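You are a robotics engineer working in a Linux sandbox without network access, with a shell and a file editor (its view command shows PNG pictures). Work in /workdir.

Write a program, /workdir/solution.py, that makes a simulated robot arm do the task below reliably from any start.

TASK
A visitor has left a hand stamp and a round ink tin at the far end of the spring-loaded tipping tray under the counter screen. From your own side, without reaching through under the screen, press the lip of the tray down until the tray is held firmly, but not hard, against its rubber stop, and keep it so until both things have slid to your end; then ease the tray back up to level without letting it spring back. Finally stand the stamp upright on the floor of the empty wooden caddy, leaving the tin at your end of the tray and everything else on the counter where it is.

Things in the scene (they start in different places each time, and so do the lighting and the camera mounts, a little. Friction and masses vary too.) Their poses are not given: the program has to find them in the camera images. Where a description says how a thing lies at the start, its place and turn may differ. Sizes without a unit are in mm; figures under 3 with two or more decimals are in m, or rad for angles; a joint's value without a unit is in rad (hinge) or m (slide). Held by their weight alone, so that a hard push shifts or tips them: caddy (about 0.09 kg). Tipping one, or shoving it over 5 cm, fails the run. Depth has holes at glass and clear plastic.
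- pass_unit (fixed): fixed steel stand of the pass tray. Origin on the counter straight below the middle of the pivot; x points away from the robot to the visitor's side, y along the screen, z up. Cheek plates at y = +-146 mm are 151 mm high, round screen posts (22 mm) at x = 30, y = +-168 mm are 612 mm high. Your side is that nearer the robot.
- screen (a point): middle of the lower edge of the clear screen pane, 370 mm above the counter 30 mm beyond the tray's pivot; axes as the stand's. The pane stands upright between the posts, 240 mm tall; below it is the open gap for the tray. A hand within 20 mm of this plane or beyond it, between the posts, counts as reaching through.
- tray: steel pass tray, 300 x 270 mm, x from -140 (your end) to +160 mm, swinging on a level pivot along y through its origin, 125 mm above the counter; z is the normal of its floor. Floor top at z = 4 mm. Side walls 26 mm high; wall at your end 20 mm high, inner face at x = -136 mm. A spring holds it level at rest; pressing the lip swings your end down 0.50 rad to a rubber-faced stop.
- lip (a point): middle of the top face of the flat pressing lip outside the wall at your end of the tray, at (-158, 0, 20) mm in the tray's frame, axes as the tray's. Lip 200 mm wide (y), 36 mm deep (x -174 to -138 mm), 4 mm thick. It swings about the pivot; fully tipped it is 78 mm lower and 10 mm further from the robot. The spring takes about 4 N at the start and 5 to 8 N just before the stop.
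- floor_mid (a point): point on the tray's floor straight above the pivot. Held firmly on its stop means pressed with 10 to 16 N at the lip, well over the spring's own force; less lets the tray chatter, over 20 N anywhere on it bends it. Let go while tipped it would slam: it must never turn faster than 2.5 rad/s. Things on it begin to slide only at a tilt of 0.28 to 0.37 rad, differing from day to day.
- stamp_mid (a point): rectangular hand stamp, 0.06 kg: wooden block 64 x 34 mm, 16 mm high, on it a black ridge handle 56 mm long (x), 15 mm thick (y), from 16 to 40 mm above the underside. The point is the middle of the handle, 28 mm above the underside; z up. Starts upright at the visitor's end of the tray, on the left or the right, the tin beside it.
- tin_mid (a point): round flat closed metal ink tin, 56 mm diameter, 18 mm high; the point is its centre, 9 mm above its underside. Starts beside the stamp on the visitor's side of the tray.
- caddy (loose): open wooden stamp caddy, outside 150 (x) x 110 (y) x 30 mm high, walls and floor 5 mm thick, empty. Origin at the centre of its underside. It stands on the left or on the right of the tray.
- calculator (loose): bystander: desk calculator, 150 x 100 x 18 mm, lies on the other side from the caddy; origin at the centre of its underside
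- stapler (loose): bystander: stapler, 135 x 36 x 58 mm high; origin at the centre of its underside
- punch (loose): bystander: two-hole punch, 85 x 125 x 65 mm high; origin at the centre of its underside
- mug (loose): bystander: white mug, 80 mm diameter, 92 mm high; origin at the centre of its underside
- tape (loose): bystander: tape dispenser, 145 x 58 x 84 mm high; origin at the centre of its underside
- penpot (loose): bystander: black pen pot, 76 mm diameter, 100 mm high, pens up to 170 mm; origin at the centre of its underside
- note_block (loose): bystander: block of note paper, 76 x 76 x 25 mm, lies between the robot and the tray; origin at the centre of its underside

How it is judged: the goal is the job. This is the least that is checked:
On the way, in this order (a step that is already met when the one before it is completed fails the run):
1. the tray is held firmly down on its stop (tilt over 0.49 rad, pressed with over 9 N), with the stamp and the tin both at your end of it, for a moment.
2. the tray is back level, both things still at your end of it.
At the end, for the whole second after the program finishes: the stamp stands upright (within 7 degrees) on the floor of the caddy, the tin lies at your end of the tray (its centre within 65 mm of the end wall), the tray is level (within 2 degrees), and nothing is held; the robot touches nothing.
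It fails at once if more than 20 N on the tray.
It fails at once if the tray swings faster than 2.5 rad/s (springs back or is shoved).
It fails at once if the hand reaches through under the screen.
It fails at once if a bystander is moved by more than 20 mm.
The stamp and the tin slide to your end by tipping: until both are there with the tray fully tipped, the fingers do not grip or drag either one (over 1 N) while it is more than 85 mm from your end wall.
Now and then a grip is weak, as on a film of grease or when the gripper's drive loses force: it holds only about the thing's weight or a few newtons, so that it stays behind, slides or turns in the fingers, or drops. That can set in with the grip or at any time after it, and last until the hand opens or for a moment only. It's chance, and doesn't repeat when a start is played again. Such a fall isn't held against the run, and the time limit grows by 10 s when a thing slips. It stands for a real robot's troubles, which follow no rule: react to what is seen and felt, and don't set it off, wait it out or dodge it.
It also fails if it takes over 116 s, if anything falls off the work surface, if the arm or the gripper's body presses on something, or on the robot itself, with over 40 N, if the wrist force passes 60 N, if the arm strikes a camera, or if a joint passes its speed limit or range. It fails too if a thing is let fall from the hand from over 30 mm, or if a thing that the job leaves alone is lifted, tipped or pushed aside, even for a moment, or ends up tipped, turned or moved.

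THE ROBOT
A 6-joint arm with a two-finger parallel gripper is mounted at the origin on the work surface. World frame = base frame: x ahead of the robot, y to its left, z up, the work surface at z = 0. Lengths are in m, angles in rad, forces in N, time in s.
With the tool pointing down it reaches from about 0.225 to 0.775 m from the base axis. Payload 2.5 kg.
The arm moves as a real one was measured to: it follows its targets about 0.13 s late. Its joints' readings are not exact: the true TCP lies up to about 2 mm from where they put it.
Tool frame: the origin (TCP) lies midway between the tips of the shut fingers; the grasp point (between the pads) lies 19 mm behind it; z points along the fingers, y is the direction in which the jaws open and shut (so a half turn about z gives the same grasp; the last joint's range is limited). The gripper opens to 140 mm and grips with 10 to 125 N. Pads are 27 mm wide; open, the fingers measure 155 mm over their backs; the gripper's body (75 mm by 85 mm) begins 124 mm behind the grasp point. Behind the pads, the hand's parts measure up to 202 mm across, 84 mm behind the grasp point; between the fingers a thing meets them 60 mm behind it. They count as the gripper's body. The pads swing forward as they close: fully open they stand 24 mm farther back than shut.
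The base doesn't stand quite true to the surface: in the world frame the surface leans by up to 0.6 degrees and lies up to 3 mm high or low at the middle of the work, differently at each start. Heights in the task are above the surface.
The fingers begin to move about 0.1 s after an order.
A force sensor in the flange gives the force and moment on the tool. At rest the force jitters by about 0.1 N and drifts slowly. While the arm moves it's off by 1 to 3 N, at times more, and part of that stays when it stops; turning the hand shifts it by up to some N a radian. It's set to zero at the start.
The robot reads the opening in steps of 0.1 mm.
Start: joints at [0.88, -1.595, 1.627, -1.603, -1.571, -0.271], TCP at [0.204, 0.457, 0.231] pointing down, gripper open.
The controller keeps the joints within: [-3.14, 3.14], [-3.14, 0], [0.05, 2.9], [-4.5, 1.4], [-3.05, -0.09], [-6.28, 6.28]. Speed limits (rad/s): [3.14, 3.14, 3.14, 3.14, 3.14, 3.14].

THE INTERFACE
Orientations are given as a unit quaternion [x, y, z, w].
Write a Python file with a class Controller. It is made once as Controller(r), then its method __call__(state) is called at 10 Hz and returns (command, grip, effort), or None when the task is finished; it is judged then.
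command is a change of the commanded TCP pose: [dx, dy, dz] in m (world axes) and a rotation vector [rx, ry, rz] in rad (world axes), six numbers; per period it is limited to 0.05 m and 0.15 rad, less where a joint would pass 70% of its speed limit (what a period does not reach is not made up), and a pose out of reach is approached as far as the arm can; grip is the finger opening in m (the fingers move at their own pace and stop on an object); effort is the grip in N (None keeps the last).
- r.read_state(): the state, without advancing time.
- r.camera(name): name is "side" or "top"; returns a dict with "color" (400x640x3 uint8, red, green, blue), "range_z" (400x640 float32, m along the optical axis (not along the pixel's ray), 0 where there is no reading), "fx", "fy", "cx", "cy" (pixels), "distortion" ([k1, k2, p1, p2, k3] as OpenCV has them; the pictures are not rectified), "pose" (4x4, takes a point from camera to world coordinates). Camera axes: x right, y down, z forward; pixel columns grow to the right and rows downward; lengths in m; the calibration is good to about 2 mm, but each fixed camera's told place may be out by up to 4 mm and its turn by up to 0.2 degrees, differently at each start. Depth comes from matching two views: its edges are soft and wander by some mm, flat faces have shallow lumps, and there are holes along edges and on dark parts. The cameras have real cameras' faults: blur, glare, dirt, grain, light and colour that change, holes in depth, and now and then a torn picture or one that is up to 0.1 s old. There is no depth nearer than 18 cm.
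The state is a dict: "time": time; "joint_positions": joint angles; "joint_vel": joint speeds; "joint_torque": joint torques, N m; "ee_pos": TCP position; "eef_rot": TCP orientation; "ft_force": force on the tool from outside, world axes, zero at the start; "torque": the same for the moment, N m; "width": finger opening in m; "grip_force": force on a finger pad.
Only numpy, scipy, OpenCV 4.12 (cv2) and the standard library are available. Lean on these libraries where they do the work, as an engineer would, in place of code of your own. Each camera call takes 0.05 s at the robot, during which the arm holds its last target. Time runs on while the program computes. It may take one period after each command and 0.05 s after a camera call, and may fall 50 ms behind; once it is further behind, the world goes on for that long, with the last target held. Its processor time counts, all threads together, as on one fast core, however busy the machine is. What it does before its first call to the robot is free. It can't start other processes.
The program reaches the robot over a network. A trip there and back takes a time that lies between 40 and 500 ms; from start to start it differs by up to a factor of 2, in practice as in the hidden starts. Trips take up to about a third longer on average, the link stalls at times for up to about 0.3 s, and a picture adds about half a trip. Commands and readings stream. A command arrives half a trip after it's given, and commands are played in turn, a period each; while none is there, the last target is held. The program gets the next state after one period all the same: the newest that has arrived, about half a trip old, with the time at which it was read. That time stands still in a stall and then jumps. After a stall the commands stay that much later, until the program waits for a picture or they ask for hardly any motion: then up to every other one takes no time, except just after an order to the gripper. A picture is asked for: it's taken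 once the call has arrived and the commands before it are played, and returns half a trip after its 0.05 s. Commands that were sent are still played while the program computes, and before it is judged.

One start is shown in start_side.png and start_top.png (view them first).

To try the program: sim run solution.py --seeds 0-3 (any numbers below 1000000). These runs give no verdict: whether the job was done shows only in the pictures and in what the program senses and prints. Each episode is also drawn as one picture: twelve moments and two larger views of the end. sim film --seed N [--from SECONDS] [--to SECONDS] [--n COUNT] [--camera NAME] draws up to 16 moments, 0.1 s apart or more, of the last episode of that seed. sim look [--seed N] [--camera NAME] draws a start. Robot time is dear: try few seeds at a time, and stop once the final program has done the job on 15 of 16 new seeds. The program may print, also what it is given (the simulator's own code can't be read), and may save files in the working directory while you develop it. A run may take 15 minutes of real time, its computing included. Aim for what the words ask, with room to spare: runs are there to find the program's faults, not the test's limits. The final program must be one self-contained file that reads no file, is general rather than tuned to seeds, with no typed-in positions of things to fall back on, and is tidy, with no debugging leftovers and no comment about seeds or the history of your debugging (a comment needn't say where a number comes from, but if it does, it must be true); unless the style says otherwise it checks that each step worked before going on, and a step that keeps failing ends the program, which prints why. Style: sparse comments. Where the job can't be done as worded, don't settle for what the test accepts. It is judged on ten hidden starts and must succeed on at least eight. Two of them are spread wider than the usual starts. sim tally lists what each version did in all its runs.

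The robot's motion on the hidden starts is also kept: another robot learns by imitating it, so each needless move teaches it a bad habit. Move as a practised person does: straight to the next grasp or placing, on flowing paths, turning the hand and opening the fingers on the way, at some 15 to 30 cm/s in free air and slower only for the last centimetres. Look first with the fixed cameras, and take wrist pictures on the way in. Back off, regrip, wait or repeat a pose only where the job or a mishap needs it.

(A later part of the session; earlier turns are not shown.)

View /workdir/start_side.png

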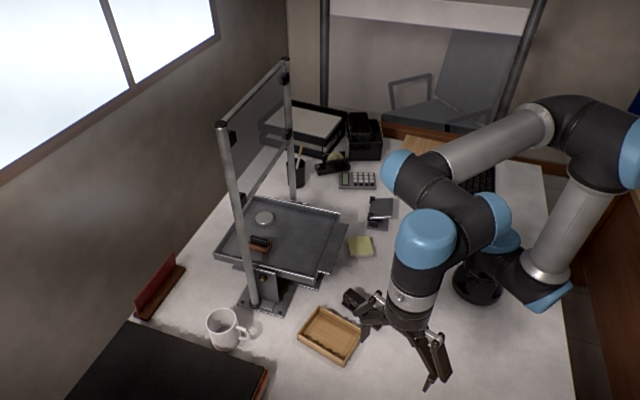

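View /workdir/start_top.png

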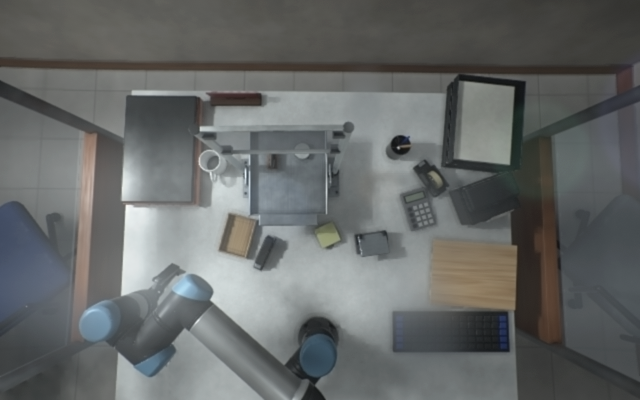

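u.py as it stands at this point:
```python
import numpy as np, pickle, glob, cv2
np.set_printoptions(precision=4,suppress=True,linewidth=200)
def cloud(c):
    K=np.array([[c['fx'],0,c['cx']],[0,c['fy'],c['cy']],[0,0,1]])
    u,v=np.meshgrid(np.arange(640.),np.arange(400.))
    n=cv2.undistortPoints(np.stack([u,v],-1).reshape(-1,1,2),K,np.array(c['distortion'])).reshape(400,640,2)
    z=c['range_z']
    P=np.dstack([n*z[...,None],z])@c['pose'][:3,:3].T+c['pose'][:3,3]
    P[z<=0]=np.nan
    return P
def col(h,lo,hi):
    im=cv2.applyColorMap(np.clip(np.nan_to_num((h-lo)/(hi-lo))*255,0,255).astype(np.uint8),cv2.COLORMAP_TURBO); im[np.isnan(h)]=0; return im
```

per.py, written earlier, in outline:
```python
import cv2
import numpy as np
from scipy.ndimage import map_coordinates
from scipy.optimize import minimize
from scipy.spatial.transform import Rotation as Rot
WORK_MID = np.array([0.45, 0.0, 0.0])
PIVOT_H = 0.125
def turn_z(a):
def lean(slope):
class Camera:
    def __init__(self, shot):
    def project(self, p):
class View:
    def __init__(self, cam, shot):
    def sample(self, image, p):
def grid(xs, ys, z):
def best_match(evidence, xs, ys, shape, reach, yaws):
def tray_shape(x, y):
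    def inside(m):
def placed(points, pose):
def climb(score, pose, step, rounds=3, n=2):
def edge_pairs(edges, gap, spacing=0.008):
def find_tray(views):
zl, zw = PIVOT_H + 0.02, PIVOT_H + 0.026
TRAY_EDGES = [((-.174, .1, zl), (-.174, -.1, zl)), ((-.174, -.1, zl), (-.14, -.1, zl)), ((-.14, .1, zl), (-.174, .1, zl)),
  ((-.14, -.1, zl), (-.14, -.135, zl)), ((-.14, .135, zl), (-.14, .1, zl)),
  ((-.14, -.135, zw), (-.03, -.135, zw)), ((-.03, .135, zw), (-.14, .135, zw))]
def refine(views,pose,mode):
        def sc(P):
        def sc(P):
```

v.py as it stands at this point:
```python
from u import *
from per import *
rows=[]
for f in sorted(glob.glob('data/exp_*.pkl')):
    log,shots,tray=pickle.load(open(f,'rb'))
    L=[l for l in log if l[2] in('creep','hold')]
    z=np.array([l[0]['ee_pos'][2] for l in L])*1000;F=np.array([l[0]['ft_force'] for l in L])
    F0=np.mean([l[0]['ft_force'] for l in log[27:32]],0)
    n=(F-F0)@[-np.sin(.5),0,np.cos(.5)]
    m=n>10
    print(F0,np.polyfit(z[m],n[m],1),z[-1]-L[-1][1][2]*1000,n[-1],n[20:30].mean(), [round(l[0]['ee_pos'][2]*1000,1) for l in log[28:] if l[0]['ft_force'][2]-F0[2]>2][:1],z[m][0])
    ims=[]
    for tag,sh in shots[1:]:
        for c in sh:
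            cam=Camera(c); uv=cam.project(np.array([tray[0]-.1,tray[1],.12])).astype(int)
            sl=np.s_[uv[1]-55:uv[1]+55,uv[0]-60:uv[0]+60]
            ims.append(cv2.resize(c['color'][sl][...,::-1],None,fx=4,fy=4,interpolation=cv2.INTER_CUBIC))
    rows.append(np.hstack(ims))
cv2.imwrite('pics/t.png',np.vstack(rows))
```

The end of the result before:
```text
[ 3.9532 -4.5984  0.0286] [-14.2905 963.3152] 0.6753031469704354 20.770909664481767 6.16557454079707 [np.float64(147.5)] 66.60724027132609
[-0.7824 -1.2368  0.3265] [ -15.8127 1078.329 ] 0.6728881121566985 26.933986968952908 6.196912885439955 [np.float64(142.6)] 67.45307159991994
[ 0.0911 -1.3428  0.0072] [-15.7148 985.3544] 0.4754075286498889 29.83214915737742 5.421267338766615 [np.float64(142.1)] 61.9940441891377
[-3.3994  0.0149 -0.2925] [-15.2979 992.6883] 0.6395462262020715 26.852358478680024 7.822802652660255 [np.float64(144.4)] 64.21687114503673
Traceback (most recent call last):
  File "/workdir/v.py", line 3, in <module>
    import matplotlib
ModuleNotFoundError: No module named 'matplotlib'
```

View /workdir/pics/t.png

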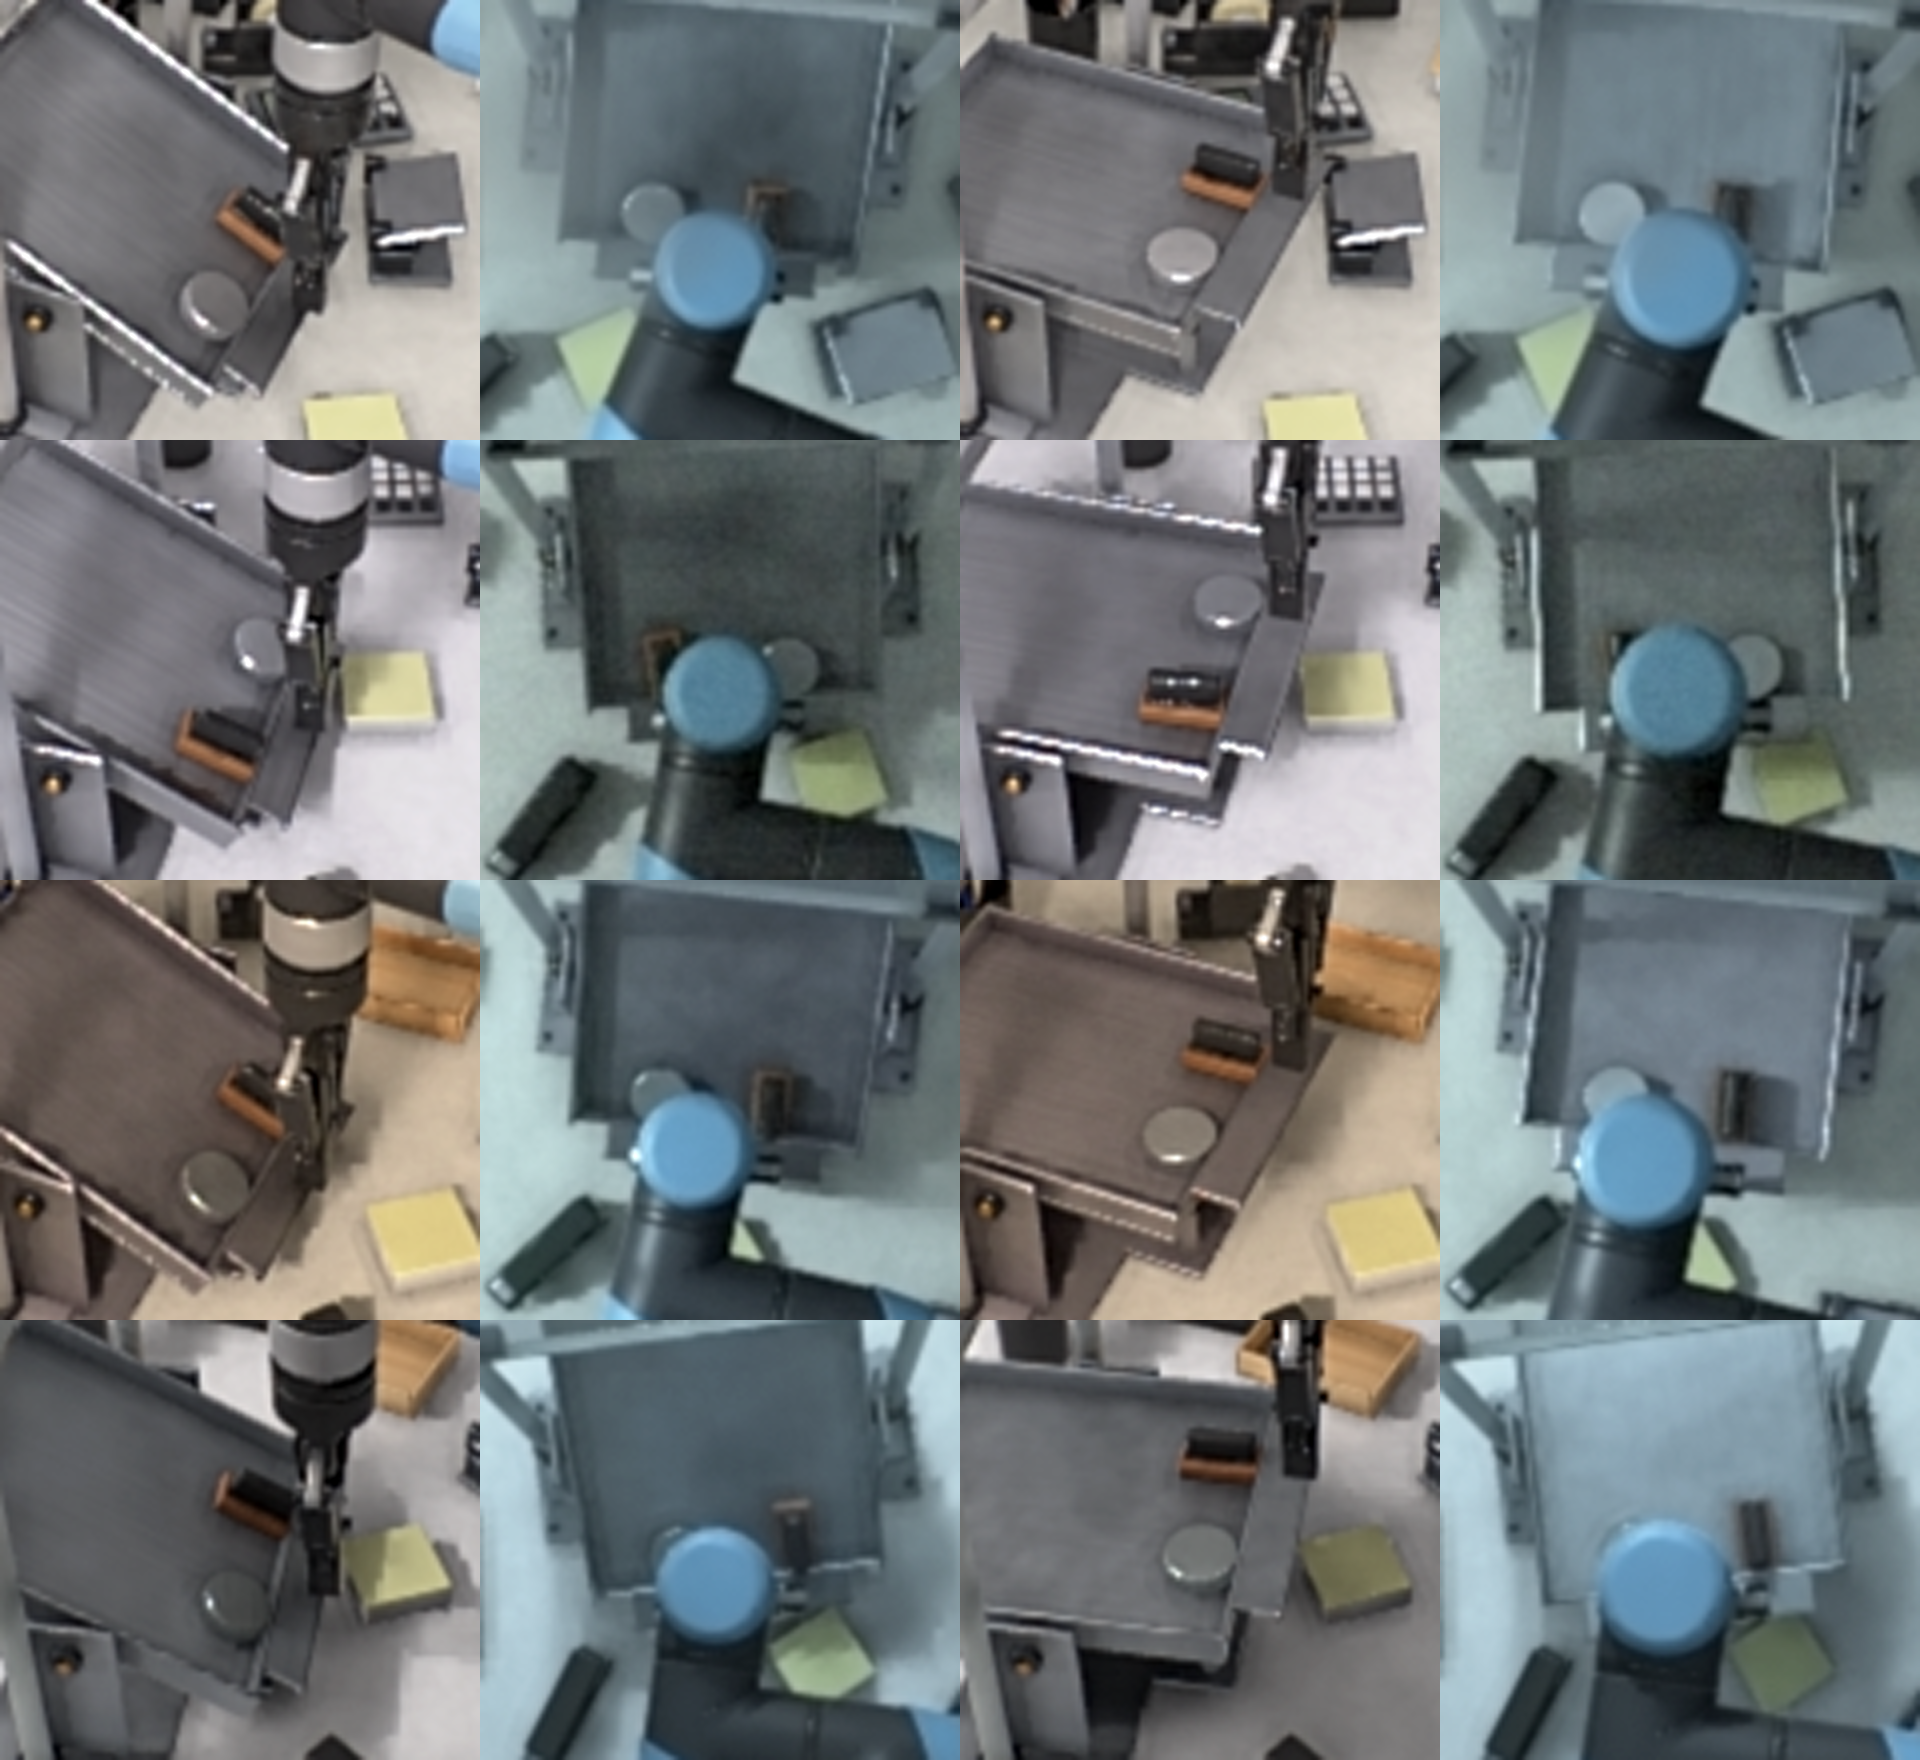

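```bash
cd /workdir; cat > v.py <<'E'
from u import *
from per import *
def tilt(v,tray,t0):
    P=v.points.reshape(-1,3); P=P[np.isfinite(P[:,2])]
    P=(P-[tray[0],tray[1],PIVOT_H])@turn_z(tray[2]); P=P[(abs(P)<[.2,.105,.15]).all(1)]
    t=t0;c=.004
    for tol in(.015,.009,.007,.007):
        x=P[:,0]*np.cos(t)+P[:,2]*np.sin(t); z=-P[:,0]*np.sin(t)+P[:,2]*np.cos(t)
        m=(x>-.12)&(x<.14)&(abs(z-c)<tol)
        k=np.linalg.lstsq(np.c_[x[m],np.ones(m.sum())],z[m],rcond=None)[0]; t+=k[0]; c=k[1]
    return round(t*1000,1),round(c*1000,1),int(m.sum())
def fit(vs):
    sc,p=find_tray(vs); out=[]
    for v in vs:
        q=refine([v],p,'d')[0]; q[0]+=.158*np.cos(q[2]); q[1]+=.158*np.sin(q[2]); out.append(q)
    return out
for f in sorted(glob.glob('data/exp_*.pkl')):
    log,shots,tray=pickle.load(open(f,'rb'))
    cams=[Camera(c) for c in shots[0][1]]
    qs=fit([View(cam,c) for cam,c in zip(cams,shots[0][1])])
    for tag,sh in shots:
        print(tag,*[tilt(View(cam,c),q,.5*(tag=='hold')) for cam,c,q in zip(cams,sh,qs)])
for f in sorted(glob.glob('data/cap_*.pkl')):
    d=pickle.load(open(f,'rb'))['f']
    cams=[Camera(c) for n,c in d[:2]]
    qs=fit([View(cam,c) for cam,(n,c) in zip(cams,d)])
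    print(*[tilt(View(cams[i%2],d[i][1]),qs[i%2],0) for i in (0,2,1,3)])
E
python3 v.py | sed 's/np.float64//g;s/np.float32//g'
```

```text
start ((1.6), (2.2), 2595) ((9.1), (4.2), 2862)
hold ((502.0), (-1.1), 3026) ((498.8), (2.9), 2698)
above ((-10.9), (2.1), 2563) ((-1.4), (3.7), 2686)
start ((8.7), (2.9), 3006) ((4.3), (3.3), 2815)
hold ((503.4), (2.3), 3142) ((508.7), (1.6), 2537)
above ((-9.8), (3.8), 2885) ((7.4), (3.1), 2461)
start ((-4.6), (3.0), 2866) ((2.5), (3.2), 2733)
hold ((497.9), (0.4), 3389) ((513.8), (1.7), 2573)
above ((-19.5), (3.4), 2759) ((-4.8), (3.3), 2574)
start ((2.5), (2.4), 2962) ((-4.1), (3.1), 2775)
hold ((506.8), (1.2), 3181) ((492.7), (1.8), 2611)
above ((-4.6), (2.6), 2894) ((-7.0), (2.5), 2493)
((8.7), (2.9), 3006) ((-2.8), (3.6), 3009) ((4.3), (3.3), 2815) ((-3.8), (3.1), 2834)
((-4.6), (3.0), 2866) ((-7.0), (3.2), 2868) ((2.5), (3.2), 2733) ((4.7), (3.2), 2722)
((1.6), (2.2), 2595) ((-0.2), (2.7), 2587) ((9.1), (4.2), 2862) ((7.5), (4.0), 2909)
((2.5), (2.4), 2962) ((4.3), (2.2), 3015) ((-4.1), (3.1), 2775) ((-1.0), (3.3), 2796)
((-4.7), (3.9), 3437) ((0.3), (3.7), 3458) ((-0.3), (3.9), 2933) ((-9.6), (3.2), 2873)
((4.8), (3.4), 3876) ((4.9), (3.5), 3839) ((2.9), (3.8), 2737) ((-7.3), (3.9), 2698)
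((3.0), (4.2), 2289) ((4.5), (4.8), 2313) ((3.9), (4.3), 2858) ((11.8), (4.4), 2863)
((16.4), (2.3), 3292) ((3.4), (1.8), 3214) ((3.8), (3.4), 2705) ((5.1), (3.4), 2846)
```

```bash
cd /workdir; cat > solution.py <<'E'
"""Tip the pass tray, let it back up, and stand the stamp in the caddy.

Positions are kept in the counter frame (the world frame, levelled to the counter top).
"""
from collections import namedtuple

import cv2
import numpy as np
from scipy.spatial.transform import Rotation as Rot

cv2.setNumThreads(1)

DT = 0.1
UP = np.array([0.0, 0.0, 1.0])
WORK_MID = np.array([0.45, 0.0, 0.0])
HAND_DOWN = Rot.from_rotvec([np.pi, 0, 0])

PIVOT_H = 0.125
FLOOR_Z = 0.004
END_WALL_X = -0.136
LIP = np.array([-0.158, 0.0, 0.020])
STOP_TILT = 0.5
CADDY_FLOOR = 0.005

Box = namedtuple("Box", "centre half wood dark yaw", defaults=(0, 0, 0.0))
STAMP = [Box((0, 0, 0.008), (0.032, 0.017, 0.008), wood=1), Box((0, 0, 0.028), (0.028, 0.0075, 0.012), dark=1)]
TIN = [Box((0, 0, 0.009), (0.027, 0.011, 0.009), yaw=k * np.pi / 4) for k in range(4)]
CADDY = [Box((0, 0, 0.0025), (0.075, 0.055, 0.0025), wood=1)] + [
    box for s in (-1, 1) for box in (Box((s * 0.0725, 0, 0.015), (0.0025, 0.055, 0.015), wood=1),
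                                     Box((0, s * 0.0525, 0.015), (0.075, 0.0025, 0.015), wood=1))]


class Failure(Exception):
    pass


class Pose(namedtuple("Pose", "pos rot")):
    def __mul__(self, other):
        return Pose(self.apply(other.pos), self.rot * other.rot)

    def apply(self, points):
        return np.asarray(points) @ self.rot.as_matrix().T + self.pos

    def local(self, points):
        return (np.asarray(points) - self.pos) @ self.rot.as_matrix()

    def inv(self):
        return Pose(self.local(np.zeros(3)), self.rot.inv())

    def shifted(self, offset):
        return Pose(self.pos + offset, self.rot)

    def axis(self, i):
        return self.rot.as_matrix()[:, i]


def about(axis, angle):
    return Rot.from_rotvec(np.eye(3)["xyz".index(axis)] * angle)


def lean(slope):
    return Rot.from_rotvec([slope[1], -slope[0], 0])


def grid(xs, ys, z=0.0):
    x, y = np.meshgrid(xs, ys, indexing="ij")
    return np.dstack([x, y, np.full_like(x, z)])


def corners(boxes):
    signs = np.array(np.meshgrid(*[[-1, 1]] * 3)).reshape(3, -1).T
    return np.vstack([about("z", b.yaw).apply(signs * b.half) + b.centre for b in boxes])


def sample(image, uv, interpolation=cv2.INTER_LINEAR):
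    return cv2.remap(image, uv.astype(np.float32), None, interpolation)


def grown(mask, pixels):
    return cv2.dilate(mask.astype(np.uint8), np.ones((2 * pixels + 1,) * 2, np.uint8)) > 0


class Camera:
    """A fixed camera, with its lean and depth scale referred to the counter top that it sees."""

    def __init__(self, shot):
        self.focal = np.array([shot["fx"], shot["fy"]])
        self.centre = np.array([shot["cx"], shot["cy"]])
        self.distortion = np.asarray(shot["distortion"], float)
        matrix = np.array([[shot["fx"], 0, shot["cx"]], [0, shot["fy"], shot["cy"]], [0, 0, 1]])
        rows, cols = shot["range_z"].shape
        uv = np.dstack(np.meshgrid(np.arange(1.5, cols, 4), np.arange(1.5, rows, 4)))
        flat = cv2.undistortPoints(uv.reshape(-1, 1, 2), matrix, self.distortion).reshape(uv.shape)
        rays = np.dstack([cv2.resize(flat, (cols, rows)), np.ones((rows, cols))])

        rot, origin = shot["pose"][:3, :3], shot["pose"][:3, 3] - WORK_MID
        p = (rays[::3, ::3] * shot["range_z"][::3, ::3, None]).reshape(-1, 3) @ rot.T + origin
        p = p[(abs(p) < [0.3, 0.45, 0.03]).all(1)]
        if len(p) < 300:
            raise Failure("the counter is not in view")
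        basis = np.c_[p[:, :2], np.ones(len(p))]
        plane = np.array([0, 0, np.median(p[:, 2])])
        for tolerance in (0.012, 0.008, 0.006, 0.006):
            near = abs(basis @ plane - p[:, 2]) < tolerance
            plane = np.linalg.lstsq(basis[near], p[near, 2], rcond=None)[0]

        self.slope = plane[:2]
        level = lean(self.slope).inv().as_matrix()
        self.rot = level @ rot
        self.origin = level @ origin + WORK_MID
        self.depth_scale = float(self.origin[2] / (self.origin[2] - plane[2]))
        self.rays = (rays @ self.rot.T).astype(np.float32)

    def project(self, points):
        q = (points - self.origin) @ self.rot
        x, y = q[..., 0] / q[..., 2], q[..., 1] / q[..., 2]
        k1, k2, p1, p2, k3 = self.distortion
        r2 = x * x + y * y
        gain = 1 + r2 * (k1 + r2 * (k2 + r2 * k3))
        u = x * gain + 2 * p1 * x * y + p2 * (r2 + 2 * x * x)
        v = y * gain + 2 * p2 * x * y + p1 * (r2 + 2 * y * y)
        return np.stack([u, v], -1) * self.focal + self.centre

    def render(self, boxes, pose, anchor, normal, radius):
        """Height, wood and dark cues that the boxes would give, in a patch centred on the anchor."""
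        steps = np.arange(-radius - 0.25, radius + 0.5, 0.5)
        uv = np.dstack(np.meshgrid(steps, steps)) + self.project(anchor)
        rays = cv2.remap(self.rays, uv.astype(np.float32), None, cv2.INTER_LINEAR, borderMode=cv2.BORDER_REPLICATE)
        rays = rays.reshape(-1, 3).T
        nearest = np.full(rays.shape[1], np.inf, np.float32)
        cues = np.zeros((rays.shape[1], 3), np.float32)
        for box in boxes:
            frame = pose * Pose(box.centre, about("z", box.yaw))
            inverse = 1 / (frame.rot.as_matrix().T.astype(np.float32) @ rays + np.float32(1e-9))
            middle = -frame.local(self.origin).astype(np.float32)[:, None] * inverse
            span = np.float32(box.half)[:, None] * abs(inverse)
            enter = (middle - span).max(0)
            hit = (enter < (middle + span).min(0)) & (enter < nearest)
            nearest[hit] = enter[hit]
            cues[hit, 1:] = box.wood, box.dark
        hit = np.isfinite(nearest)
        cues[hit, 0] = (self.origin - anchor) @ normal + nearest[hit] * (normal @ rays[:, hit])
        cues = cv2.resize(cues.reshape(len(steps), -1, 3), None, fx=0.5, fy=0.5, interpolation=cv2.INTER_AREA)
        return np.dstack([cv2.GaussianBlur(cues[..., i], (0, 0), blur) for i, blur in enumerate((1.6, 1.0, 0.7))])


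class View:
    """One picture: points in the counter frame, and height, wood and dark cues per pixel."""

    def __init__(self, camera, shot):
        self.camera = camera
        depth = np.where(shot["range_z"] > 0, shot["range_z"] * camera.depth_scale, np.float32(np.nan))
        self.points = camera.rays * depth[..., None] + camera.origin.astype(np.float32)
        self.height = self.points[..., 2]
        color = np.log(cv2.GaussianBlur(shot["color"].astype(np.float32), (0, 0), 0.6) + 5)
        counter = (abs(self.points[::4, ::4] - WORK_MID) < [0.3, 0.45, 0.01]).all(2)
        r, g, b = cv2.split(color - np.median(color[::4, ::4][counter], axis=0))
        self.cues = np.dstack([self.height, np.minimum(2.5 * (r - g), r - b), -g])


class Evidence:
    """Cues above a background, with a weight for each; the weight is 0 where a cue is missing or hidden."""

    def __init__(self, camera, cues, hidden, weights):
        self.camera = camera
        self.weights = np.float32(weights)
        self.known = (np.isfinite(cues) & ~hidden[..., None]) * self.weights
        scaled = np.nan_to_num(cues) / np.float32([1, 0.45, 0.6])
        self.values = np.clip(scaled, np.float32([-0.01, 0, 0]), np.float32([0.045, 1, 1])) * self.known

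    def fit(self, template, spots):
        """Share of the template's signal that the picture shows at each spot, and that signal."""
        uv = self.camera.project(spots)
        radius = len(template) // 2
        size = np.array(self.values.shape[1::-1])
        low = np.clip(uv.min((0, 1)).astype(int) - radius - 3, 0, size - 1)
        high = np.clip(uv.max((0, 1)).astype(int) + radius + 4, low + 1, size)
        window = np.s_[low[1]:high[1], low[0]:high[0]]
        gain = 0
        for i in np.flatnonzero(self.weights * template.any((0, 1))):
            t = template[..., i]
            gain = (gain + cv2.filter2D(self.values[window][..., i], -1, 2 * t, borderType=cv2.BORDER_CONSTANT)
                    - cv2.filter2D(self.known[window][..., i], -1, t * t, borderType=cv2.BORDER_CONSTANT))
        return sample(gain, uv - low, cv2.INTER_CUBIC), (template ** 2 * self.weights).sum()


def resting(boxes, rot):
    """Pose that centres the turned boxes on the origin with their lowest corner at z = 0."""
    p = rot.apply(corners(boxes))
    return Pose(-np.r_[(p.min(0) + p.max(0))[:2] / 2, p[:, 2].min()], rot)


Match = namedtuple("Match", "gain quality pose spot yaw")


def best_match(evidence, boxes, frame, spots, yaws, rest):
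    """Best place among the spots (given in the frame) and best turn for a thing lying as `rest` says."""
    seated = resting(boxes, rest)
    size = np.linalg.norm(seated.apply(corners(boxes)), axis=1).max()
    places = frame.apply(spots)
    anchor = places[spots.shape[0] // 2, spots.shape[1] // 2]
    best = None
    for yaw in yaws:
        pose = Pose(anchor, frame.rot * about("z", yaw)) * seated
        gain = signal = 0
        for e in evidence:
            radius = int(size * e.camera.focal[0] / ((anchor - e.camera.origin) @ e.camera.rot[:, 2])) + 3
            g, s = e.fit(e.camera.render(boxes, pose, anchor, frame.axis(2), radius), places)
            gain, signal = gain + g, signal + s
        at = np.unravel_index(gain.argmax(), gain.shape)
        if best is None or gain[at] > best.gain:
            best = Match(gain[at], gain[at] / max(signal, 1e-6), pose.shifted(places[at] - anchor), spots[at], yaw)
    return best


def locate(evidence, boxes, frame, spots, yaws, rest=Rot.identity()):
    match = best_match(evidence, boxes, frame, spots, yaws, rest)
    step = yaws[1] - yaws[0] if len(yaws) > 1 else 0
    near = grid(*[np.linspace(-0.008, 0.008, 17)] * 2)
    for _ in range(3 if step else 1):
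        step /= 2
        match = best_match(evidence, boxes, frame, match.spot + near, match.yaw + np.unique([-step, 0, step]), rest)
    return match


def tray_outline(x, y, margin):
    body = (x > -0.14 - margin) & (x < 0.16 + margin) & (abs(y) < 0.135 + margin)
    return body | (x > -0.174 - margin) & (x < 0) & (abs(y) < 0.1 + margin)


def find_tray(views):
    """Pose of the level tray, and where each view alone puts its lip."""
    masks = [((v.height > 0.1) & (v.height < 0.18)).astype(np.float32) - (v.height < 0.1) for v in views]
    step, reach = 0.006, 42
    plane = grid(np.arange(0.15, 0.9, step), np.arange(-0.45, 0.45, step), PIVOT_H + LIP[2])
    votes = np.pad(sum(sample(m, v.camera.project(plane)) for v, m in zip(views, masks)), reach)
    offsets = grid(*[np.arange(-reach, reach + 1) * step] * 2)
    found = []
    for yaw in np.arange(-0.7, 0.71, 0.04):
        x, y, _ = np.moveaxis(offsets @ about("z", yaw).as_matrix(), -1, 0)
        kernel = np.float32((2 * tray_outline(x, y, 0) - tray_outline(x, y, 0.03)) * ~tray_outline(x, y, -0.03))
        _, score, _, (j, i) = cv2.minMaxLoc(cv2.matchTemplate(votes, kernel / abs(kernel).sum(), cv2.TM_CCORR))
        found.append((score, yaw, i, j))
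    score, yaw, i, j = max(found)
    if score < 0.3 * len(views):
        raise Failure("the tray is not in view")
    rough = np.r_[(plane[i, j] + about("z", yaw).apply(LIP))[:2], yaw]

    half = np.array([(-0.03, 0.135, 0.026), (-0.14, 0.135, 0.026), (-0.14, 0.1, 0.02), (-0.174, 0.1, 0.02)])
    outline = np.vstack([half, half[::-1] * [1, -1, 1]]) + [-LIP[0], 0, PIVOT_H]
    edge, inward = [], []
    for a, b in zip(outline, outline[1:]):
        length = np.linalg.norm(b - a)
        edge += list(np.linspace(a, b, int(length / 0.005)))
        inward += [np.cross(UP, b - a) / length * 0.005] * int(length / 0.005)
    probes = np.vstack([np.add(edge, inward), np.subtract(edge, inward)])
    signs = np.repeat([1, -1], len(edge))
    moves = np.array(np.meshgrid(*[np.arange(-2, 3)] * 3)).reshape(3, -1).T * [0.004, 0.004, 0.016]
    fits = []
    for view, mask in zip(views, masks):
        mask, fit = cv2.GaussianBlur(mask, (0, 0), 1), rough
        for scale in (1, 0.5, 0.2):
            tries = fit + scale * moves
            turns = Rot.from_rotvec(tries[:, 2:] * UP).as_matrix()
            points = probes @ turns.transpose(0, 2, 1) + (tries * [1, 1, 0])[:, None]
            fit = tries[(sample(mask, view.camera.project(points)) @ signs).argmax()]
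        fits.append(fit)
    x, y, yaw = np.mean(fits, axis=0)
    rot = about("z", yaw)
    return Pose([x, y, PIVOT_H] - rot.apply([LIP[0], 0, 0]), rot), np.array(fits) * [1, 1, 0]


COUNTER = Pose(np.zeros(3), Rot.identity())


def find_caddy(views):
    """The pose of the caddy. Views are (top, side)."""
    evidence = [Evidence(v.camera, v.cues, grown(v.height > 0.05, 1), (w / 0.015 ** 2, w, 0))
                for v, w in zip(views, (1, 0.3))]
    step, reach = 0.008, 16
    plane = grid(np.arange(0.15, 0.8, step), np.arange(-0.62, 0.62, step), 0.015)
    wood = sum(sample(e.values[..., 1] - 0.3 * e.known[..., 1], e.camera.project(plane)) for e in evidence)
    radius = np.linalg.norm(grid(*[np.arange(-reach, reach + 1) * step] * 2), axis=2)
    inner, ring = radius < 0.06, (radius > 0.095) & (radius < 0.125)
    score = cv2.filter2D(wood, -1, np.float32(inner / inner.sum() - ring / ring.sum()))
    spot = plane[np.unravel_index(score.argmax(), score.shape)] * [1, 1, 0]
    spots = spot + grid(*[np.linspace(-0.04, 0.04, 21)] * 2)
    match = locate(evidence, CADDY, COUNTER, spots, np.arange(6) * np.pi / 6)
    return match


def tray_evidence(view, floor):
    """Evidence of things standing on the tray's floor."""
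    p = floor.local(view.points)
    x, y, z = np.moveaxis(p, -1, 0)
    inside = (x > END_WALL_X - 0.002) & (x < 0.15) & (abs(y) < 0.127)
    bare = inside & (abs(z) < 0.01)
    if bare.sum() < 300:
        raise Failure("the tray is not where it should be")
    cues = np.dstack([z, view.cues[..., 1:]]).astype(np.float32)
    hidden = grown(z > 0.06, 2) | (~inside & np.isfinite(z))
    return Evidence(view.camera, cues - np.median(cues[bare], axis=0), hidden, (1 / 0.012 ** 2, 1.5, 1.5))


TRAY_SPOTS = grid(np.arange(-0.12, 0.14, 0.004), np.arange(-0.116, 0.117, 0.004))


def find_things(views, floor):
    evidence = [tray_evidence(v, floor) for v in views]
    stamp = locate(evidence, STAMP, floor, TRAY_SPOTS, np.arange(-3, 3) * np.pi / 6)
    for view, e in zip(views, evidence):
        taken = (abs(stamp.pose.local(view.points)[..., :2]) < [0.04, 0.025]).all(2)
        e.values[taken] = 0
    return stamp, locate(evidence, TIN, floor, TRAY_SPOTS, [0.0])
E
cat > v.py <<'E'
from solution import *
import pickle,glob,time
np.set_printoptions(precision=1,suppress=True,linewidth=200)
def T(): 
    global t0; t=time.process_time(); d=t-t0; t0=t; return '[%d ms]'%(d*1000)
t0=0
def setup(sh):
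    cams=[Camera(c) for c in sh]; vs=[View(a,c) for a,c in zip(cams,sh)]
    tray,lips=find_tray(vs)
    for c,l in zip(cams,lips): c.origin=c.origin+lips.mean(0)-l
    return cams,[View(a,c) for a,c in zip(cams,sh)],tray
def f(m): return 'q%.2f %s %.2f'%(m.quality,m.spot[:2]*1000,m.yaw)
if __name__=='__main__':
  for fn in sorted(glob.glob('data/cap_*.pkl')):
    d=pickle.load(open(fn,'rb'))['f']; T()
    cams,vs,tray=setup([d[1][1],d[0][1]]); print(T(),end=' ')
    c=find_caddy(vs); print('caddy',f(c),T(),f(find_caddy(vs[:1])),tray.local(c.pose.pos)*1000)
    T();print('    ',*[f(m) for m in find_things(vs[1:],tray*Pose(UP*FLOOR_Z,Rot.identity()))],T())
  for fn in sorted(glob.glob('data/exp_*.pkl')):
    log,shots,_=pickle.load(open(fn,'rb'))
    cams,vs,tray=setup(shots[0][1][::-1])
    for tag,sh in shots[1:]:
        vs=[View(a,c) for a,c in zip(cams,sh[::-1])]
        fl=tray*Pose(np.zeros(3),about('y',-.505*(tag=='hold')))*Pose(UP*FLOOR_Z,Rot.identity())
        print(tag,' | '.join(' '.join(f(m) for m in find_things(w,fl)) for w in (vs[1:],vs[:1],vs)))
E
OMP_NUM_THREADS=1 python3 v.py
```

```text
[84 ms] caddy q0.81 [343. 427.] -0.20 [175 ms] q1.00 [343. 427.] -0.20 [-271.   381.1 -125. ]
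     q0.36 [84. 58.] -0.13 q1.03 [ 57. -49.] 0.00 [96 ms]
[70 ms] caddy q0.88 [ 444. -288.] -0.07 [144 ms] q0.91 [ 444. -288.] -0.07 [-129.  -329.3 -125. ]
     q0.73 [ 53. -50.] -0.07 q0.81 [76. 53.] 0.00 [97 ms]
[63 ms] caddy q0.67 [523. 269.] 0.00 [161 ms] q0.54 [522. 269.] 0.00 [ -97.4  305.7 -125. ]
     q0.86 [ 58. -44.] 0.07 q0.74 [75. 49.] 0.00 [90 ms]
[67 ms] caddy q0.92 [ 501. -284.] -0.20 [136 ms] q0.97 [ 501. -284.] -0.20 [-153.4 -350.2 -125. ]
     q0.77 [ 77. -62.] -0.20 q0.63 [67. 49.] 0.00 [93 ms]
[69 ms] caddy q0.89 [ 484. -306.] 0.00 [141 ms] q0.97 [ 484. -305.] 0.00 [-146.9 -427.2 -125. ]
     q0.83 [ 87. -63.] -0.26 q1.15 [60. 36.] 0.00 [97 ms]
[63 ms] caddy q0.85 [ 568. -308.] 0.20 [134 ms] q0.83 [ 567. -308.] 0.20 [ -44.5 -463.1 -125. ]
     q0.93 [ 87. -49.] 0.26 q0.61 [71. 54.] 0.00 [97 ms]
[69 ms] caddy q0.62 [378. 414.] 0.13 [175 ms] q0.80 [377. 414.] 0.13 [-188.7  525.7 -125. ]
     q0.21 [87. 60.] -0.26 q0.71 [ 96. -58.] 0.00 [88 ms]
[62 ms] caddy q0.23 [404. 276.] 0.00 [168 ms] q0.40 [403. 283.] 0.07 [-224.8  167.6 -125. ]
     q0.79 [ 57. -60.] -0.13 q0.62 [85. 34.] 0.00 [93 ms]
hold q0.59 [-96. -45.] -0.13 q1.16 [-110.   54.] 0.00 | q0.26 [-101.  -44.] -0.26 q0.69 [-109.   50.] 0.00 | q0.44 [-98. -45.] -0.13 q0.94 [-110.   52.] 0.00
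above q1.05 [-98. -46.] 0.00 q0.85 [-107.   52.] 0.00 | q0.32 [-93. -35.] -1.05 q0.45 [-111.   48.] 0.00 | q0.73 [-99. -46.] -0.07 q0.64 [-108.   50.] 0.00
hold q1.05 [-102.   61.] 0.13 q0.60 [-106.  -50.] 0.00 | q0.26 [-98.  60.] -0.07 q0.89 [-110.  -52.] 0.00 | q0.75 [-102.   60.] 0.07 q0.73 [-109.  -51.] 0.00
above q0.92 [-102.   61.] 0.07 q0.93 [-108.  -49.] 0.00 | q0.09 [-122.  -46.] 0.39 q0.08 [109.  -6.] 0.00 | q0.59 [-102.   61.] 0.00 q0.68 [-110.  -49.] 0.00
hold q0.50 [-99. -46.] 0.00 q1.13 [-110.   51.] 0.00 | q0.99 [-100.  -53.] 0.13 q0.34 [-107.   49.] 0.00 | q0.66 [-100.  -52.] 0.13 q0.79 [-109.   50.] 0.00
above q0.90 [-101.  -49.] 0.07 q1.03 [-107.   51.] 0.00 | q0.86 [-103.  -51.] 0.00 q0.42 [-106.   52.] 0.00 | q0.88 [-101.  -50.] 0.00 q0.75 [-107.   52.] 0.00
hold q0.51 [-104.  -54.] 0.07 q1.10 [-110.   47.] 0.00 | q0.96 [-103.  -56.] -0.13 q0.10 [-103.   46.] 0.00 | q0.69 [-104.  -55.] 0.00 q0.65 [-109.   48.] 0.00
above q0.85 [-104.  -56.] -0.07 q1.32 [-109.   47.] 0.00 | q1.21 [-104.  -57.] 0.00 q0.13 [102.   2.] 0.00 | q0.99 [-104.  -56.] 0.00 q0.72 [-109.   47.] 0.00
```

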